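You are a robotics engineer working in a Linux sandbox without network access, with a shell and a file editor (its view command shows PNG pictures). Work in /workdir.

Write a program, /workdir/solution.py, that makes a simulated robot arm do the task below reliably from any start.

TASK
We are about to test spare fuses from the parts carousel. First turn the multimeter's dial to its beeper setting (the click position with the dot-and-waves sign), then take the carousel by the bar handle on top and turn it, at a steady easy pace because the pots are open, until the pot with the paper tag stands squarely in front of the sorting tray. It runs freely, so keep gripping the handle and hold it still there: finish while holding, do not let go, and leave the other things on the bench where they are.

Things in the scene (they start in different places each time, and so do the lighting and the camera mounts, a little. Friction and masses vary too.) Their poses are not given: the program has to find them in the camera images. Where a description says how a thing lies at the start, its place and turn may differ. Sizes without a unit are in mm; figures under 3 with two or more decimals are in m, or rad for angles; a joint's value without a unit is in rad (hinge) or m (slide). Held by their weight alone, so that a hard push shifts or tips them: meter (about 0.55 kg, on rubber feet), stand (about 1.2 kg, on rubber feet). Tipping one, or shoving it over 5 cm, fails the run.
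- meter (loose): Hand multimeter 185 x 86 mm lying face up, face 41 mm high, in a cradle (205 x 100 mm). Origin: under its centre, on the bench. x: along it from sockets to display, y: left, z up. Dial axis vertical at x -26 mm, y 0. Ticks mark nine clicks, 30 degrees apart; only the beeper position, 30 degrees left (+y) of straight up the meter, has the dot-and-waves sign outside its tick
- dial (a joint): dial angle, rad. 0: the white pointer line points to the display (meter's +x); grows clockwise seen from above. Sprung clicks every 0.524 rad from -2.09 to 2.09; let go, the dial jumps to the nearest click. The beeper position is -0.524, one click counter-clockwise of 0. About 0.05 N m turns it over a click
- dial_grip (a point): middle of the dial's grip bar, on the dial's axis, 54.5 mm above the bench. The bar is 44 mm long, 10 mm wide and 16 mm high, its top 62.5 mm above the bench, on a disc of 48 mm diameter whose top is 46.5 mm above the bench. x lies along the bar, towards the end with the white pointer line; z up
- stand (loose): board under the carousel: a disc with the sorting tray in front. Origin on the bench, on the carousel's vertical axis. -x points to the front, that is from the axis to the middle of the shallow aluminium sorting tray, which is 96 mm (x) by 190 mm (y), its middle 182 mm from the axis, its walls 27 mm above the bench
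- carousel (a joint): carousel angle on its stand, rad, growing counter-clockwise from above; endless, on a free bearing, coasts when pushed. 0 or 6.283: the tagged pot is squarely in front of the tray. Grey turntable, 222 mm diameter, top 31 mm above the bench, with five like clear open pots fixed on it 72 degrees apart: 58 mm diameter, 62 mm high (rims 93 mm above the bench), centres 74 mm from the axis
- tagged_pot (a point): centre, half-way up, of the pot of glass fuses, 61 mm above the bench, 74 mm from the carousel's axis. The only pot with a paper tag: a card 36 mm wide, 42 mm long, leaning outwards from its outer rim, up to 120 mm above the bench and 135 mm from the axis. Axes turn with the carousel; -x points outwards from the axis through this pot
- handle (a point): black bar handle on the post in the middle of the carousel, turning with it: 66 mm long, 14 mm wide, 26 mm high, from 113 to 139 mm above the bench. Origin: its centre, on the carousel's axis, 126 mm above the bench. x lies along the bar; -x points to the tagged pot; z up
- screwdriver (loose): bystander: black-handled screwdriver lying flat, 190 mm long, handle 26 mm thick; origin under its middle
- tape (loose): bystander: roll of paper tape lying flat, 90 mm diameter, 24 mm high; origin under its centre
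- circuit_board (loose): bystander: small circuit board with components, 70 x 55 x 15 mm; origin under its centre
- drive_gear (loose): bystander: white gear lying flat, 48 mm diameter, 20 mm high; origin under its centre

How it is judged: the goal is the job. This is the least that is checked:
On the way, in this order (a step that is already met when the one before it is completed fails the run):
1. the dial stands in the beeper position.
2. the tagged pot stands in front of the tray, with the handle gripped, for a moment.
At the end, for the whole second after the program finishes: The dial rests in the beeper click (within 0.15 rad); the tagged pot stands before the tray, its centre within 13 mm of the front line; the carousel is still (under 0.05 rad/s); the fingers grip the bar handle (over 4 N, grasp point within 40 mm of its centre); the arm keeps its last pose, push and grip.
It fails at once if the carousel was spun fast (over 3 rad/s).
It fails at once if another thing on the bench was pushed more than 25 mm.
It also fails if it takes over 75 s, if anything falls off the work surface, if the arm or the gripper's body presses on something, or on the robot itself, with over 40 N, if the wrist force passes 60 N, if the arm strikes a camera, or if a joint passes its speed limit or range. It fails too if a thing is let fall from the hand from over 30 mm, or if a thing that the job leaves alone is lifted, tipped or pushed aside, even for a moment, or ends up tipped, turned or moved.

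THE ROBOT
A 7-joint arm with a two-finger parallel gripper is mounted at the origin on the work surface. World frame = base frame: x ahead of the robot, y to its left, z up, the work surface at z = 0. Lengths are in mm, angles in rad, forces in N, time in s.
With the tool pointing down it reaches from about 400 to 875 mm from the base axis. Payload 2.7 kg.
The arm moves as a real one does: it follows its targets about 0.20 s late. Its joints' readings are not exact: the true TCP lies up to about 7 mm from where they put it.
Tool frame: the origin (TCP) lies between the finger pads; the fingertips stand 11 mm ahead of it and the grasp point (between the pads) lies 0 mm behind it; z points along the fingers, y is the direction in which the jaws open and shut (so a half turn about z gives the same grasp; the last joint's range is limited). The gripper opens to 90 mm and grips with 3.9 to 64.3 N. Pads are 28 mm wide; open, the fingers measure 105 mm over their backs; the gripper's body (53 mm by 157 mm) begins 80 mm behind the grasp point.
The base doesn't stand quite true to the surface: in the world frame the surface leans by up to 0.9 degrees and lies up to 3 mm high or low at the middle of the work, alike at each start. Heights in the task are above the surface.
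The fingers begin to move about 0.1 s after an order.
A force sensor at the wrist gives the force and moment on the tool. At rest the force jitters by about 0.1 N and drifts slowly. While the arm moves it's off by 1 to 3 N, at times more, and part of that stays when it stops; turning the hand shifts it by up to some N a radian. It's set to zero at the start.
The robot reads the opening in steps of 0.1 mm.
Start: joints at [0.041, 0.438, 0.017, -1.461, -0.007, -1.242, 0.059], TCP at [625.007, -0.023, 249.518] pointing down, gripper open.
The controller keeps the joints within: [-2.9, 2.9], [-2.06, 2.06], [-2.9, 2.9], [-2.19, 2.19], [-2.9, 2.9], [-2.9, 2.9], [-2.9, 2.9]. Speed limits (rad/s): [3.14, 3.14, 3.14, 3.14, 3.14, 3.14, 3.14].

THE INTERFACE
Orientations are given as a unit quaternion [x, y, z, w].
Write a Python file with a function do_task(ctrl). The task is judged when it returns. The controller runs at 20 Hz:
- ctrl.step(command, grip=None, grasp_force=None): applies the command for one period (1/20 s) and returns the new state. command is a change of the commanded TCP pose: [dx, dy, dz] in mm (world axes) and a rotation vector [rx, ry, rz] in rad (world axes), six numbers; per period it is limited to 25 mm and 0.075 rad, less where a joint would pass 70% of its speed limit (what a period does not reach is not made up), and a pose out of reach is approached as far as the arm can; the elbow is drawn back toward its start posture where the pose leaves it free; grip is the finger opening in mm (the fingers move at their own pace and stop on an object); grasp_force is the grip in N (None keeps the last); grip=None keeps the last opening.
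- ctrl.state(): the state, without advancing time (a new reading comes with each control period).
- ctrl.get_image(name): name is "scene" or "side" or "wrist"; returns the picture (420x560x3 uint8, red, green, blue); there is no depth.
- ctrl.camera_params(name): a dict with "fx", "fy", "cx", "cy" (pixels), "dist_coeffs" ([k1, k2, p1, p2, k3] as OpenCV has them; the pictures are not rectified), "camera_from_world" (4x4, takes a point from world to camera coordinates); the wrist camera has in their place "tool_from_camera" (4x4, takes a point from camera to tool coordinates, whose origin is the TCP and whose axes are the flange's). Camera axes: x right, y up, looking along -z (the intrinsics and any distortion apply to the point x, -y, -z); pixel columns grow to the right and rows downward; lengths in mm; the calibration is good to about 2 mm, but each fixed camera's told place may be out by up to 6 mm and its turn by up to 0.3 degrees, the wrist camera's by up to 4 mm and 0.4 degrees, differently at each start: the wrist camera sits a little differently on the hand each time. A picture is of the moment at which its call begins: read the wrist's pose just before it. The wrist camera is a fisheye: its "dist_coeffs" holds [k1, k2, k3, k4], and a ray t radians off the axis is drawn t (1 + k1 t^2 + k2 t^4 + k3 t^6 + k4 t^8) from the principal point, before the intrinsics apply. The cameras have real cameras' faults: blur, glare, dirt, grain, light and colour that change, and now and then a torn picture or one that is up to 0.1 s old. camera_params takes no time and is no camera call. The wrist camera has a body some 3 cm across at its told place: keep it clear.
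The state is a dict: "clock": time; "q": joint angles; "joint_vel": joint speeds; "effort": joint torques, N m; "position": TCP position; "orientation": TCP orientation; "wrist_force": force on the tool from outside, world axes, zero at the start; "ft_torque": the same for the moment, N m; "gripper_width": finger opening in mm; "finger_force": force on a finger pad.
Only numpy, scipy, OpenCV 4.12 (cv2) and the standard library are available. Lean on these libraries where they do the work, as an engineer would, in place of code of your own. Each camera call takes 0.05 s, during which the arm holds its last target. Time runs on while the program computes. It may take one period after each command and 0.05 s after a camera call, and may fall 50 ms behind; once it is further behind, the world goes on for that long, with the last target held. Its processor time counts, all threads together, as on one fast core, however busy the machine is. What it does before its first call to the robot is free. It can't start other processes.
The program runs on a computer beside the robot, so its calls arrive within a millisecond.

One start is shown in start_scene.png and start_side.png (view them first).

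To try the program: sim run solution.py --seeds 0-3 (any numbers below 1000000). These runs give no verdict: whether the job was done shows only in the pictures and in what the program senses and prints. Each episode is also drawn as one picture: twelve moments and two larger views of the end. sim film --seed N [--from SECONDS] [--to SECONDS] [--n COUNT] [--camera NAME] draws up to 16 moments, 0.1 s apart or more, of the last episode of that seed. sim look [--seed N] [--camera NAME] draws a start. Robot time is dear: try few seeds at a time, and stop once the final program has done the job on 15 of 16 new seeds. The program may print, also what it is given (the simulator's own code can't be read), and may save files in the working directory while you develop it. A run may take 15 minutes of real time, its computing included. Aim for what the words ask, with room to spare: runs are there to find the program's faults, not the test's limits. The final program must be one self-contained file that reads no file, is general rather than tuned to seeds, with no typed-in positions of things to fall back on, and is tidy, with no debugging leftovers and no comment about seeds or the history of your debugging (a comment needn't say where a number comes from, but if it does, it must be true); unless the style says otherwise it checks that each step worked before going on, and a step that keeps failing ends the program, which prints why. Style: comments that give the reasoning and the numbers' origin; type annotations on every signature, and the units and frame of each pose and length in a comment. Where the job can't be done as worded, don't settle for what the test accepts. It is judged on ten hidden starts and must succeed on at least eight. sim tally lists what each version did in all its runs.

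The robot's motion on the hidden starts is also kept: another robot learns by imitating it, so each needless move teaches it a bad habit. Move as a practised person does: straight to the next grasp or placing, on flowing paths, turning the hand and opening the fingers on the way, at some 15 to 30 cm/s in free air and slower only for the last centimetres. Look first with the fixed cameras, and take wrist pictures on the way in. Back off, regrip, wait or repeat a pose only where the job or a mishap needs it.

View /workdir/start_scene.png

View /workdir/start_side.png

```bash
cd /workdir; ls -la; sim --help; sim run --help; sim look --help; sim film --help; python3 -V; nproc
```

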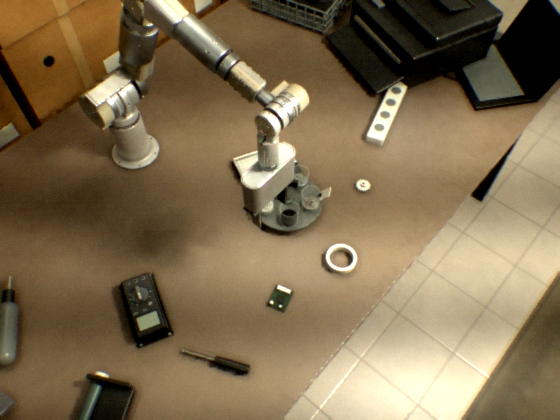

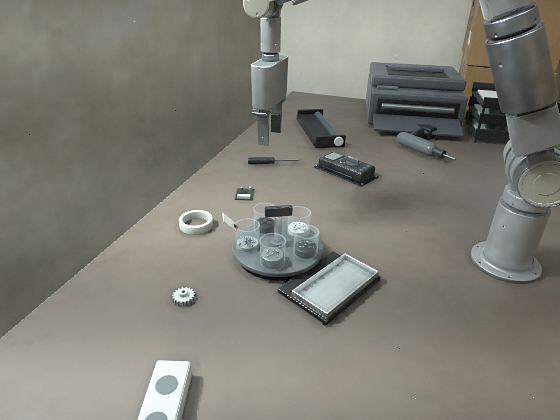

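```text
total 680
drwxr-xr-x  3 agent agent   4096 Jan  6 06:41 .
drwxr-xr-x 23 root  root    4096 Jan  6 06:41 ..
drwxr-xr-x  2 agent agent   4096 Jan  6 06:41 pics
-rw-r--r--  1 agent agent 345561 Jan  1  1970 start_scene.png
-rw-r--r--  1 agent agent 332607 Jan  1  1970 start_side.png
usage: sim [-h] {run,look,film,tally} ...

positional arguments:
  {run,look,film,tally}

options:
  -h, --help            show this help message and exit
usage: sim run [-h] [--seeds SEEDS] [--film] program

positional arguments:
  program

options:
  -h, --help     show this help message and exit
  --seeds SEEDS
  --film
usage: sim look [-h] [--seed SEED] [--camera CAMERA]

options:
  -h, --help       show this help message and exit
  --seed SEED
  --camera CAMERA
usage: sim film [-h] [--seed SEED] [--from START] [--to STOP] [--n N]
                [--camera CAMERA]

options:
  -h, --help       show this help message and exit
  --seed SEED
  --from START
  --to STOP
  --n N
  --camera CAMERA
Python 3.13.15
4
```

```bash
cd /workdir; for s in 0 1 2 3 4 5; do for c in scene side wrist; do sim look --seed $s --camera $c; done; done; ls pics; sim tally
```

```text
picture: /workdir/pics/look_1.png
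picture: /workdir/pics/look_2.png
picture: /workdir/pics/look_3.png
picture: /workdir/pics/look_4.png
picture: /workdir/pics/look_5.png
picture: /workdir/pics/look_6.png
picture: /workdir/pics/look_7.png
picture: /workdir/pics/look_8.png
picture: /workdir/pics/look_9.png
picture: /workdir/pics/look_10.png
picture: /workdir/pics/look_11.png
picture: /workdir/pics/look_12.png
picture: /workdir/pics/look_13.png
picture: /workdir/pics/look_14.png
picture: /workdir/pics/look_15.png
picture: /workdir/pics/look_16.png
picture: /workdir/pics/look_17.png
picture: /workdir/pics/look_18.png
look_1.png
look_10.png
look_11.png
look_12.png
look_13.png
look_14.png
look_15.png
look_16.png
look_17.png
look_18.png
look_2.png
look_3.png
look_4.png
look_5.png
look_6.png
look_7.png
look_8.png
look_9.png
no runs yet
```

```bash
cd /workdir; python3 -c "
import cv2,numpy as np
im=[cv2.imread(f'pics/look_{i}.png') for i in range(1,19)]
print(im[0].shape)
cv2.imwrite('m1.png',np.vstack([np.hstack(im[i*3:i*3+3]) for i in range(3)]))
cv2.imwrite('m2.png',np.vstack([np.hstack(im[i*3:i*3+3]) for i in range(3,6)]))
"
```

View /workdir/m1.png

View /workdir/m2.png

```text
(420, 560, 3)
```

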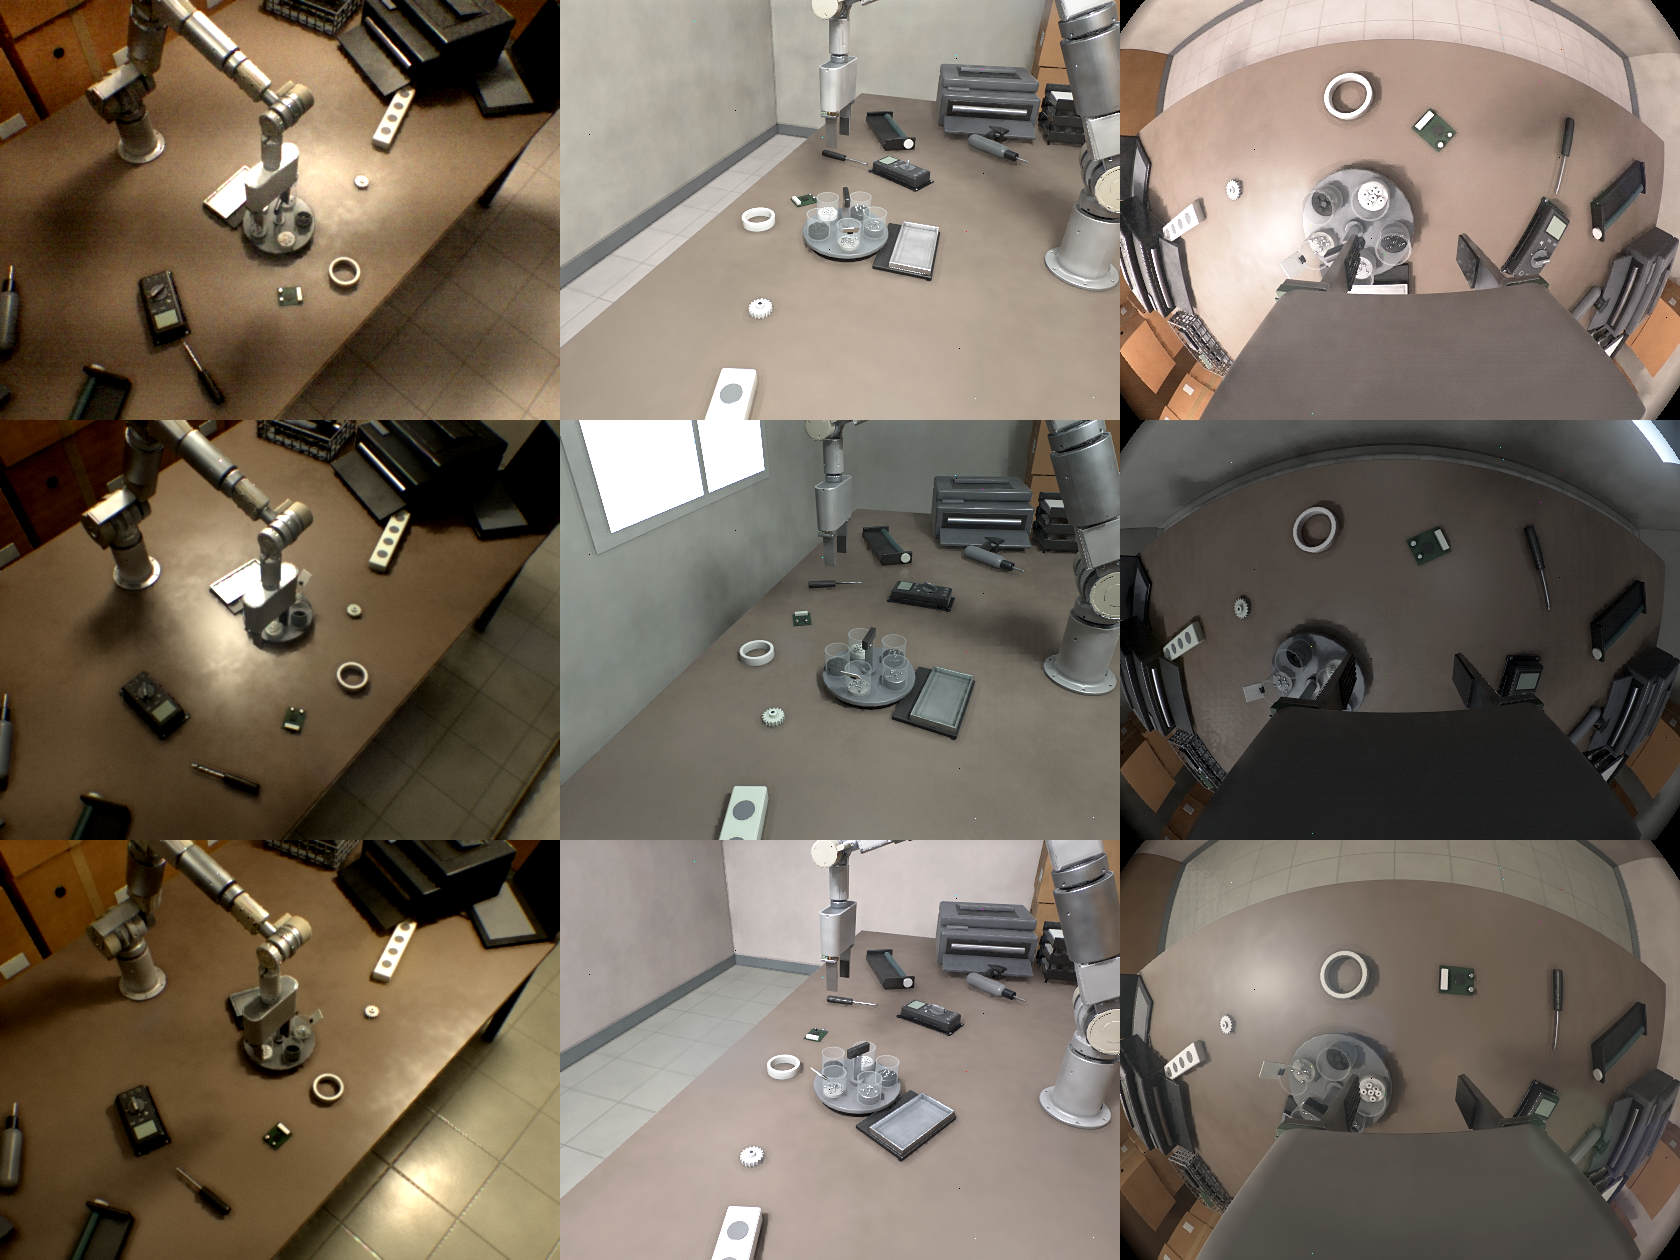

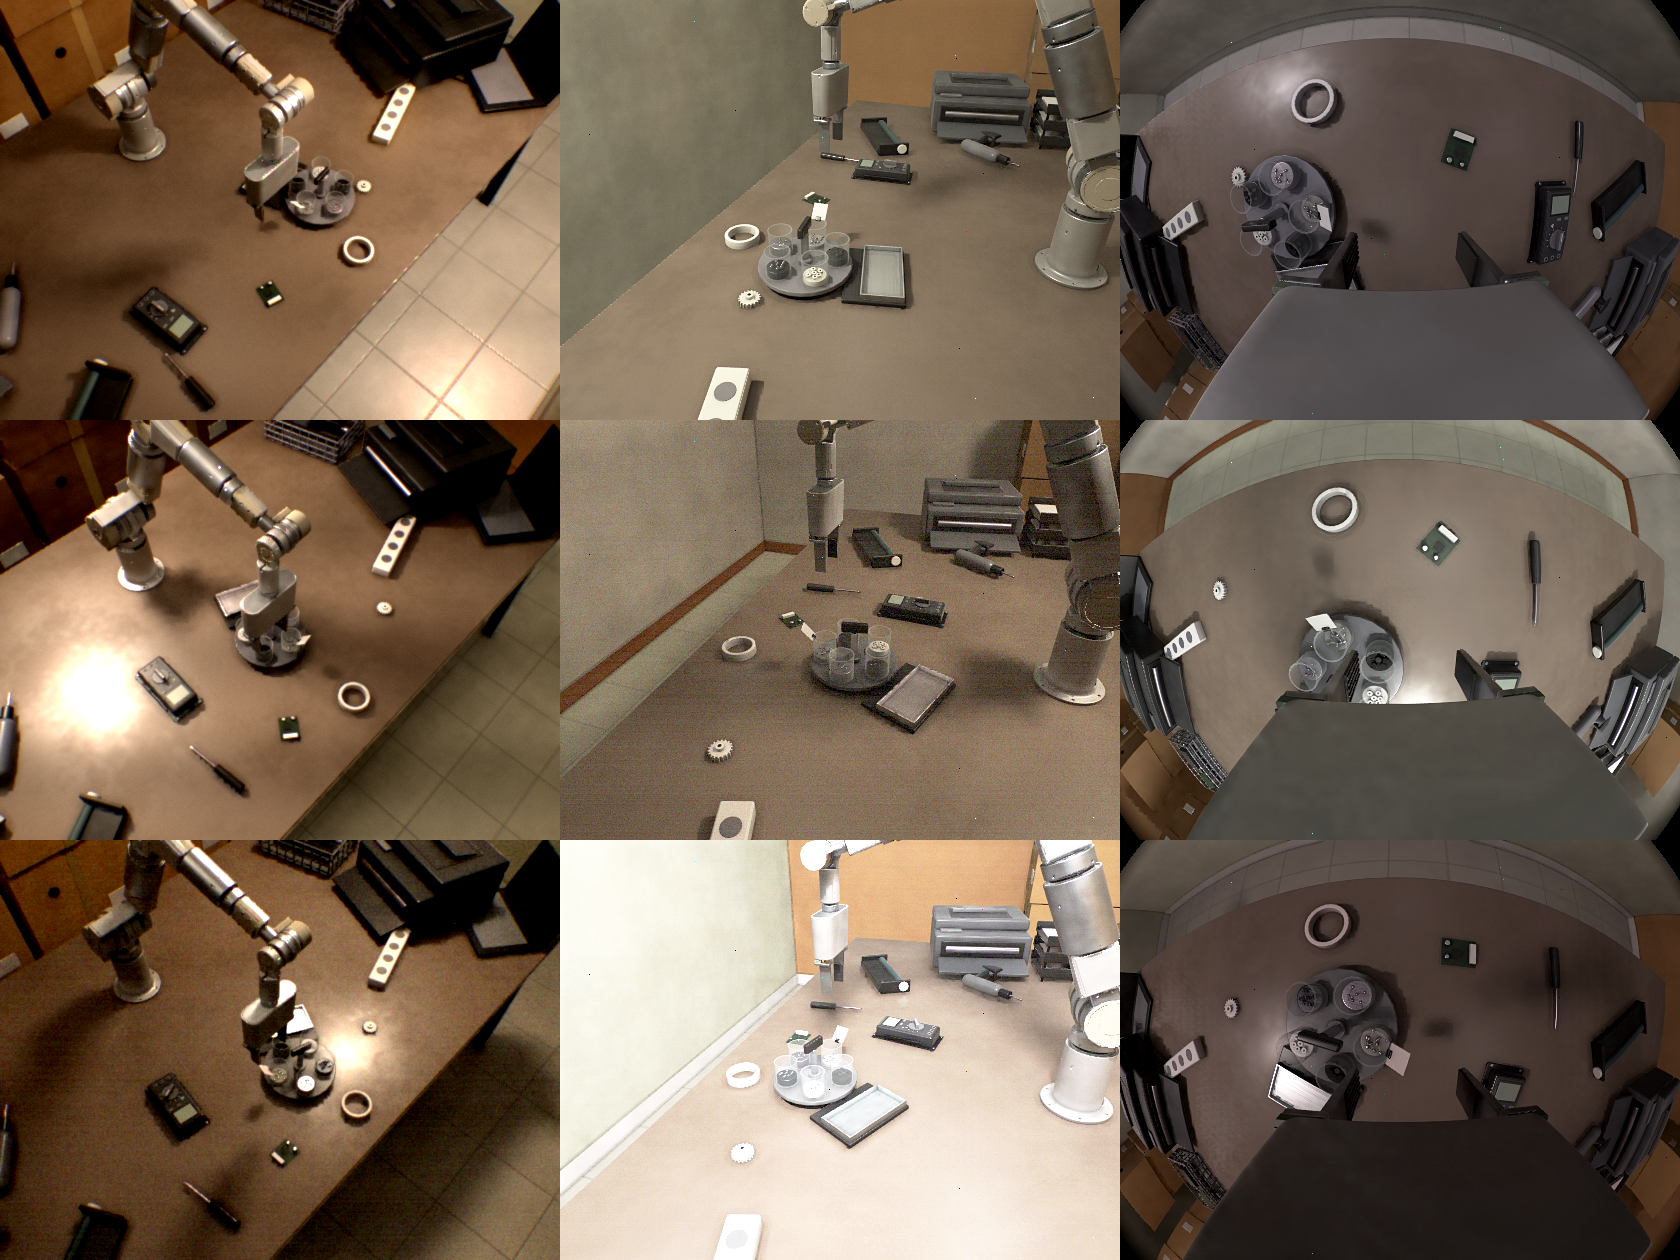

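```bash
cd /workdir; mkdir -p data dev; cat > dev/dump.py <<'E'
import pickle, os, numpy as np
def do_task(ctrl):
    s=ctrl.state()
    d={'state':s,'cams':{n:ctrl.camera_params(n) for n in('scene','side','wrist')},'img':{n:[ctrl.get_image(n) for _ in range(2)] for n in('scene','side','wrist')}}
    k=len([f for f in os.listdir('data') if f.startswith('start')])
    pickle.dump(d,open(f'data/start{k}.pkl','wb'))
    np.set_printoptions(precision=4,suppress=True)
    print(k,s); print(d['cams'])
E
sim run dev/dump.py --seeds 0; sim run dev/dump.py --seeds 1; ls data
```

```text
seed 0: ran (1.6 s)
  peaks (forces smoothed over 0.04 s; joint_speed as a share of its limit): {'wrist_N': 0.01, 'joint_speed': 0.0}
  printed:
    0 {'clock': 0.0, 'q': array([ 0.0411,  0.4393,  0.0166, -1.4623, -0.0073, -1.2418,  0.0585]), 'joint_vel': array([-0.0012, -0.0005, -0.0008, -0.0006,  0.0008,  0.0027,  0.0002]), 'effort': array([  0.1233, -28.6261,  -0.9935,  11.3668,  -0.5339,  -0.0214,
             0.0065]), 'position': array([624.6021,   0.0269, 248.6064]), 'orientation': array([ 1.    , -0.    , -0.0009, -0.    ]), 'wrist_force': array([0., 0., 0.]), 'ft_torque': array([-0.0021, -0.0013, -0.0031]), 'finger_force': 0.0, 'gripper_width': 89.65200000000002}
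    {'scene': {'fx': 517.8833333333333, 'fy': 517.8833333333333, 'cx': 274.71666666666664, 'cy': 230.14999999999998, 'dist_coeffs': array([0.0107, 0.    , 0.    , 0.    , 0.    ]), 'camera_from_world': array([[    0.7284,     0.6851,    -0.0049,  -457.594 ],
           [   -0.5787,     0.6191,     0.5309,   277.5952],
           [    0.3667,    -0.3839,     0.8474, -1784.4499],
           [    0.    ,     0.    ,     0.    ,     1.    ]])}, 'side': {'fx': 428.39124999999996, 'fy': 428.39124999999996, 'cx': 276.79625000000004, 'cy': 189.97875, 'dist_coeffs': array([0., 0., 0., 0., 0.]), 'camera_from_world': array([[   -0.9395,    -0.3418,     0.0219,   581.4237],
           [    0.179 ,    -0.4357,     0.8821,  -185.3994],
           [   -0.2919,     0.8327,     0.4706, -1026.5995],
           [    0.    ,     0.    ,     0.    ,     1.    ]])}, 'wrist': {'fx': 217.4375, 'fy': 217.44449999999998, 'cx': 276.6545, 'cy': 212.202, 'dist_coeffs': array([-0.0245, -0.0006,  0.0028, -0.0015]), 'tool_from_camera': array([[  -0.0001,    0.9622,    0.2725,   81.0262],
           [   1.    ,    0.0001,   -0.0001,   -9.4954],
           [  -0.0001,    0.2725,   -0.9622, -170.0554],
           [   0.    ,    0.    ,    0.    ,    1.    ]])}}
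1 run
seed 1: ran (1.6 s)
  peaks (forces smoothed over 0.04 s; joint_speed as a share of its limit): {'wrist_N': 0.01, 'joint_speed': 0.0}
  printed:
    1 {'clock': 0.0, 'q': array([ 0.0411,  0.4393,  0.0166, -1.4623, -0.0073, -1.2418,  0.0585]), 'joint_vel': array([-0.0011, -0.0001,  0.0015,  0.0005,  0.0009,  0.0018,  0.0006]), 'effort': array([  0.1243, -28.619 ,  -0.9902,  11.3752,  -0.5276,  -0.0187,
             0.0064]), 'position': array([624.6051,   0.0262, 248.5966]), 'orientation': array([ 1.    , -0.    , -0.0009, -0.    ]), 'wrist_force': array([0., 0., 0.]), 'ft_torque': array([ 0.0031, -0.0071,  0.0021]), 'finger_force': 0.0, 'gripper_width': 89.65200000000002}
    {'scene': {'fx': 517.8833333333333, 'fy': 517.8833333333333, 'cx': 274.71666666666664, 'cy': 230.14999999999998, 'dist_coeffs': array([0.0107, 0.    , 0.    , 0.    , 0.    ]), 'camera_from_world': array([[    0.7403,     0.6723,     0.0003,  -472.6436],
           [   -0.561 ,     0.6175,     0.5514,   264.3605],
           [    0.3705,    -0.4084,     0.8342, -1762.0095],
           [    0.    ,     0.    ,     0.    ,     1.    ]])}, 'side': {'fx': 428.39124999999996, 'fy': 428.39124999999996, 'cx': 276.79625000000004, 'cy': 189.97875, 'dist_coeffs': array([0., 0., 0., 0., 0.]), 'camera_from_world': array([[   -0.9475,    -0.3194,    -0.0146,   589.4333],
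           [    0.1406,    -0.4572,     0.8782,  -157.2231],
           [   -0.2871,     0.83  ,     0.4781, -1049.0905],
           [    0.    ,     0.    ,     0.    ,     1.    ]])}, 'wrist': {'fx': 217.4375, 'fy': 217.44449999999998, 'cx': 276.6545, 'cy': 212.202, 'dist_coeffs': array([-0.0245, -0.0006,  0.0028, -0.0015]), 'tool_from_camera': array([[  -0.0001,    0.9622,    0.2725,   81.0256],
           [   1.    ,    0.0001,   -0.0001,   -9.4901],
           [  -0.0001,    0.2725,   -0.9622, -170.0538],
           [   0.    ,    0.    ,    0.    ,    1.    ]])}}
1 run
start0.pkl
start1.pkl
```

```bash
cd /workdir; cat > dev/geo.py <<'E'
import numpy as np, cv2, pickle
from scipy.spatial.transform import Rotation as R
class Cam:
    def __init__(s,p,st=None):
        s.p=p; s.fish='tool_from_camera' in p
        if s.fish:
            T=np.eye(4);T[:3,:3]=R.from_quat(st['orientation']).as_matrix();T[:3,3]=st['position']
            M=np.linalg.inv(T@p['tool_from_camera'])
        else: M=np.array(p['camera_from_world'])
        s.M=np.diag([1,-1,-1,1.])@M; s.c=np.linalg.inv(s.M)[:3,3]
    def proj(s,P):
        p=s.p;Q=P@s.M[:3,:3].T+s.M[:3,3];k=p['dist_coeffs']
        r=np.hypot(Q[...,0],Q[...,1])+1e-9
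        if s.fish:
            t=np.arctan2(r,Q[...,2]);f=t*(1+k[0]*t**2+k[1]*t**4+k[2]*t**6+k[3]*t**8)/r
        else:
            f=(1+k[0]*(r/Q[...,2])**2)/Q[...,2]
        return np.stack([p['fx']*Q[...,0]*f+p['cx'],p['fy']*Q[...,1]*f+p['cy']],-1)
def ortho(img,cam,c,z,half,res,yaw=0,grid=0):
    a=np.arange(-half,half+1e-6,res)
    X,Y=np.meshgrid(a,-a)
    P=np.stack([c[0]+X*np.cos(yaw)-Y*np.sin(yaw),c[1]+X*np.sin(yaw)+Y*np.cos(yaw),X*0+z],-1)
    uv=cam.proj(P).astype(np.float32)
    o=cv2.remap(img,uv[...,0],uv[...,1],cv2.INTER_CUBIC)
    if grid:
        m=(np.abs((X+grid/2)%grid-grid/2)<res/2)|(np.abs((Y+grid/2)%grid-grid/2)<res/2)
        o[m]=o[m]//2+np.array([0,100,0],np.uint8)
    return o
def save(n,im): cv2.imwrite(n,np.ascontiguousarray(im[...,::-1]))
E
cat > dev/v1.py <<'E'
from geo import *
d=pickle.load(open('data/start0.pkl','rb'))
C={n:Cam(d['cams'][n],d['state']) for n in d['cams']}
for n in C: print(n,C[n].c)
r=[]
for c,z in(((550,-350),41),((600,100),31)):
    r.append(np.hstack([ortho(d['img'][n][0],C[n],c,z,250,0.8,grid=50) for n in C]))
save('v.png',np.vstack(r))
E
python3 dev/v1.py
```

View /workdir/v.png

```bash
cd /workdir; mkdir -p looks; time (for s in $(seq 100 139); do for c in scene side; do f=$(sim look --seed $s --camera $c | awk '{print $2}'); cp $f looks/${c}_$s.png; done; done); python3 -c "
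import cv2,numpy as np
im=[cv2.resize(cv2.imread(f'looks/side_{i}.png')[130:350,170:450],None,fx=1,fy=1) for i in range(100,140)]
cv2.imwrite('m1.png',np.vstack([np.hstack(im[i*7:i*7+7]) for i in range(5)]))
im=[cv2.imread(f'looks/scene_{i}.png')[130:420,80:360] for i in range(100,140)]
cv2.imwrite('m2.png',np.vstack([np.hstack(im[i*7:i*7+7]) for i in range(5)]))
"
```

View /workdir/m1.png

View /workdir/m2.png

```text
scene [1148.39724586 -543.41345047 1362.57054124]
side [279.74760563 972.7429057  633.91294488]
wrist [705.9193596    9.50525753 418.52378242]
```

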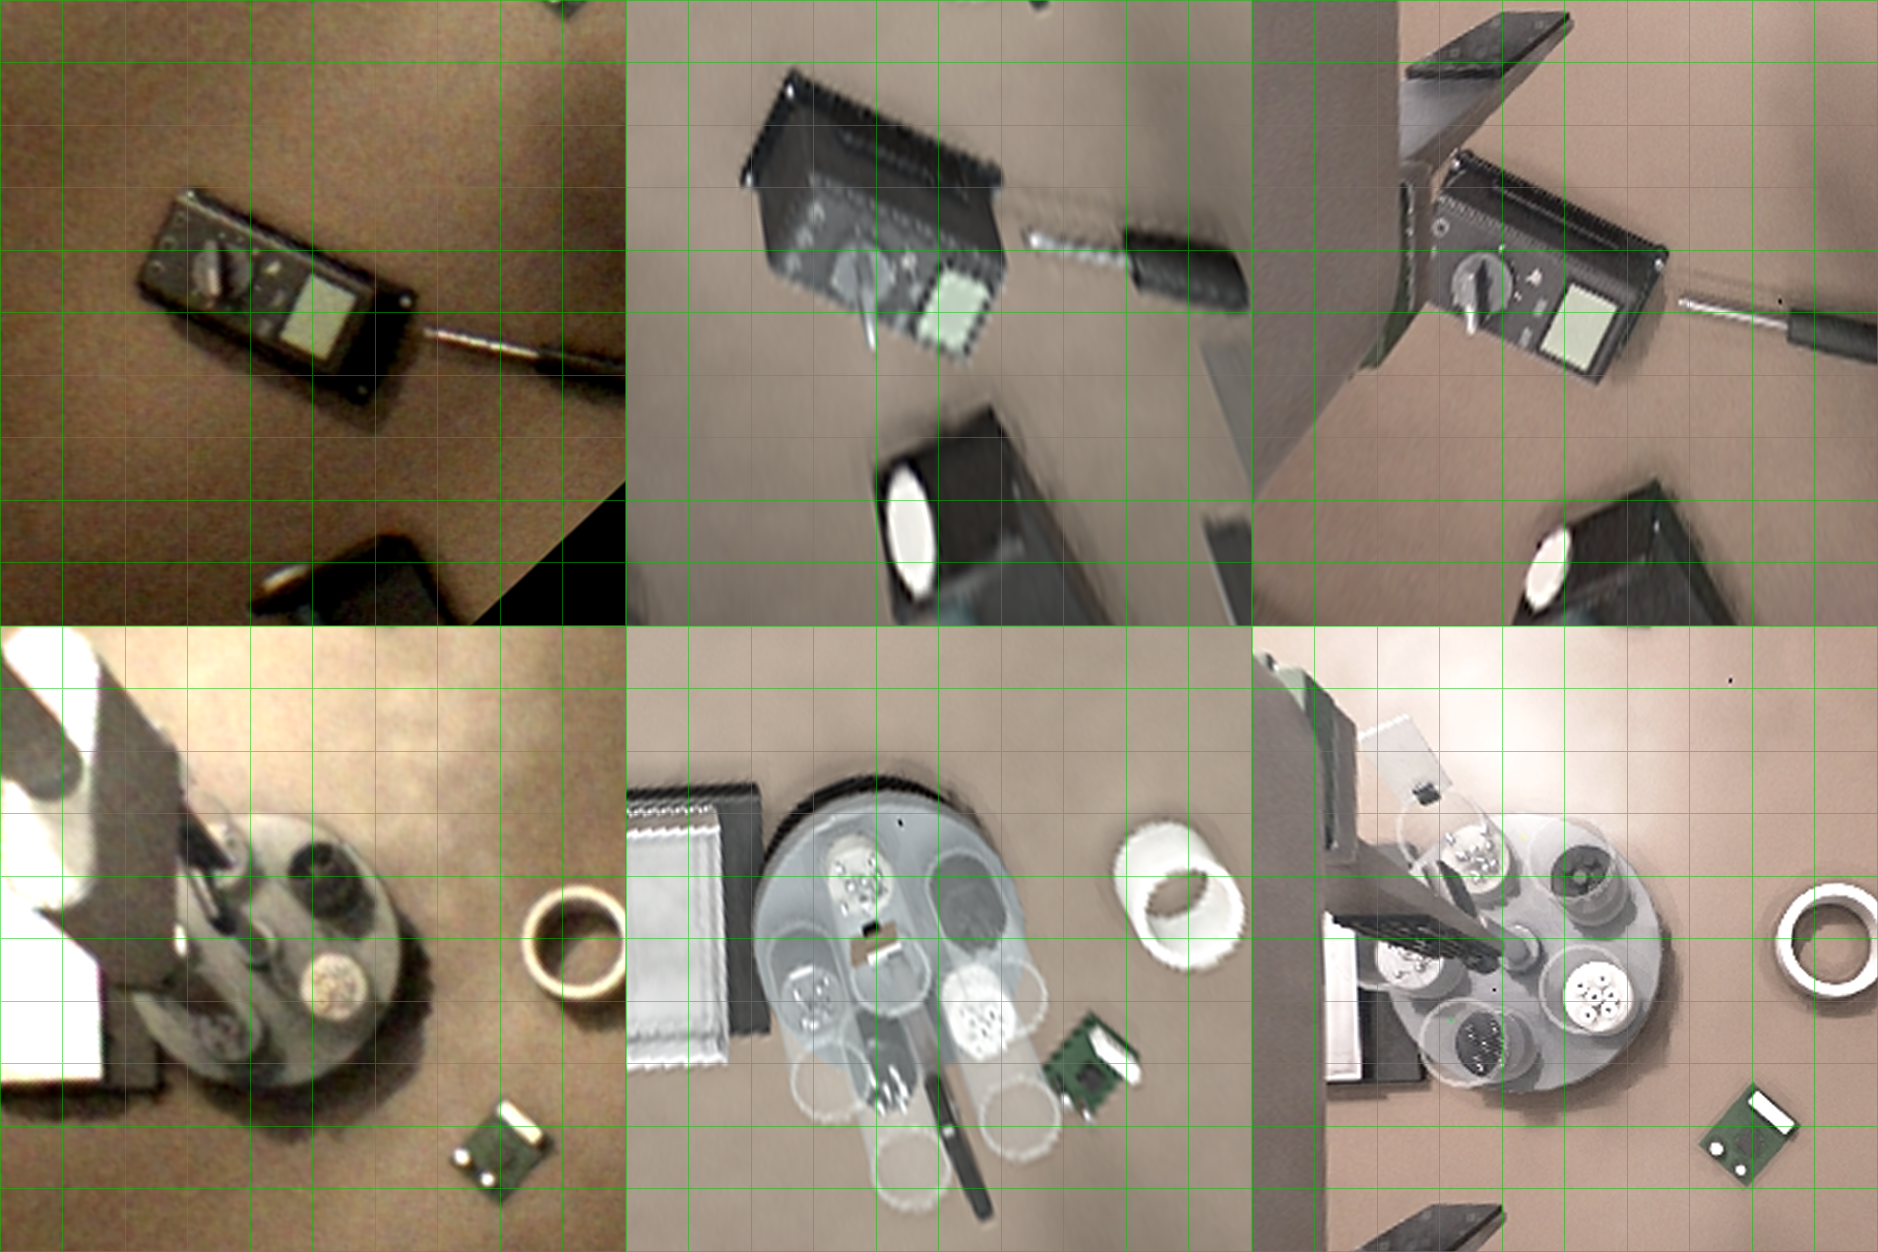

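```text

real	5m42.788s
user	0m3.613s
sys	0m1.540s
```

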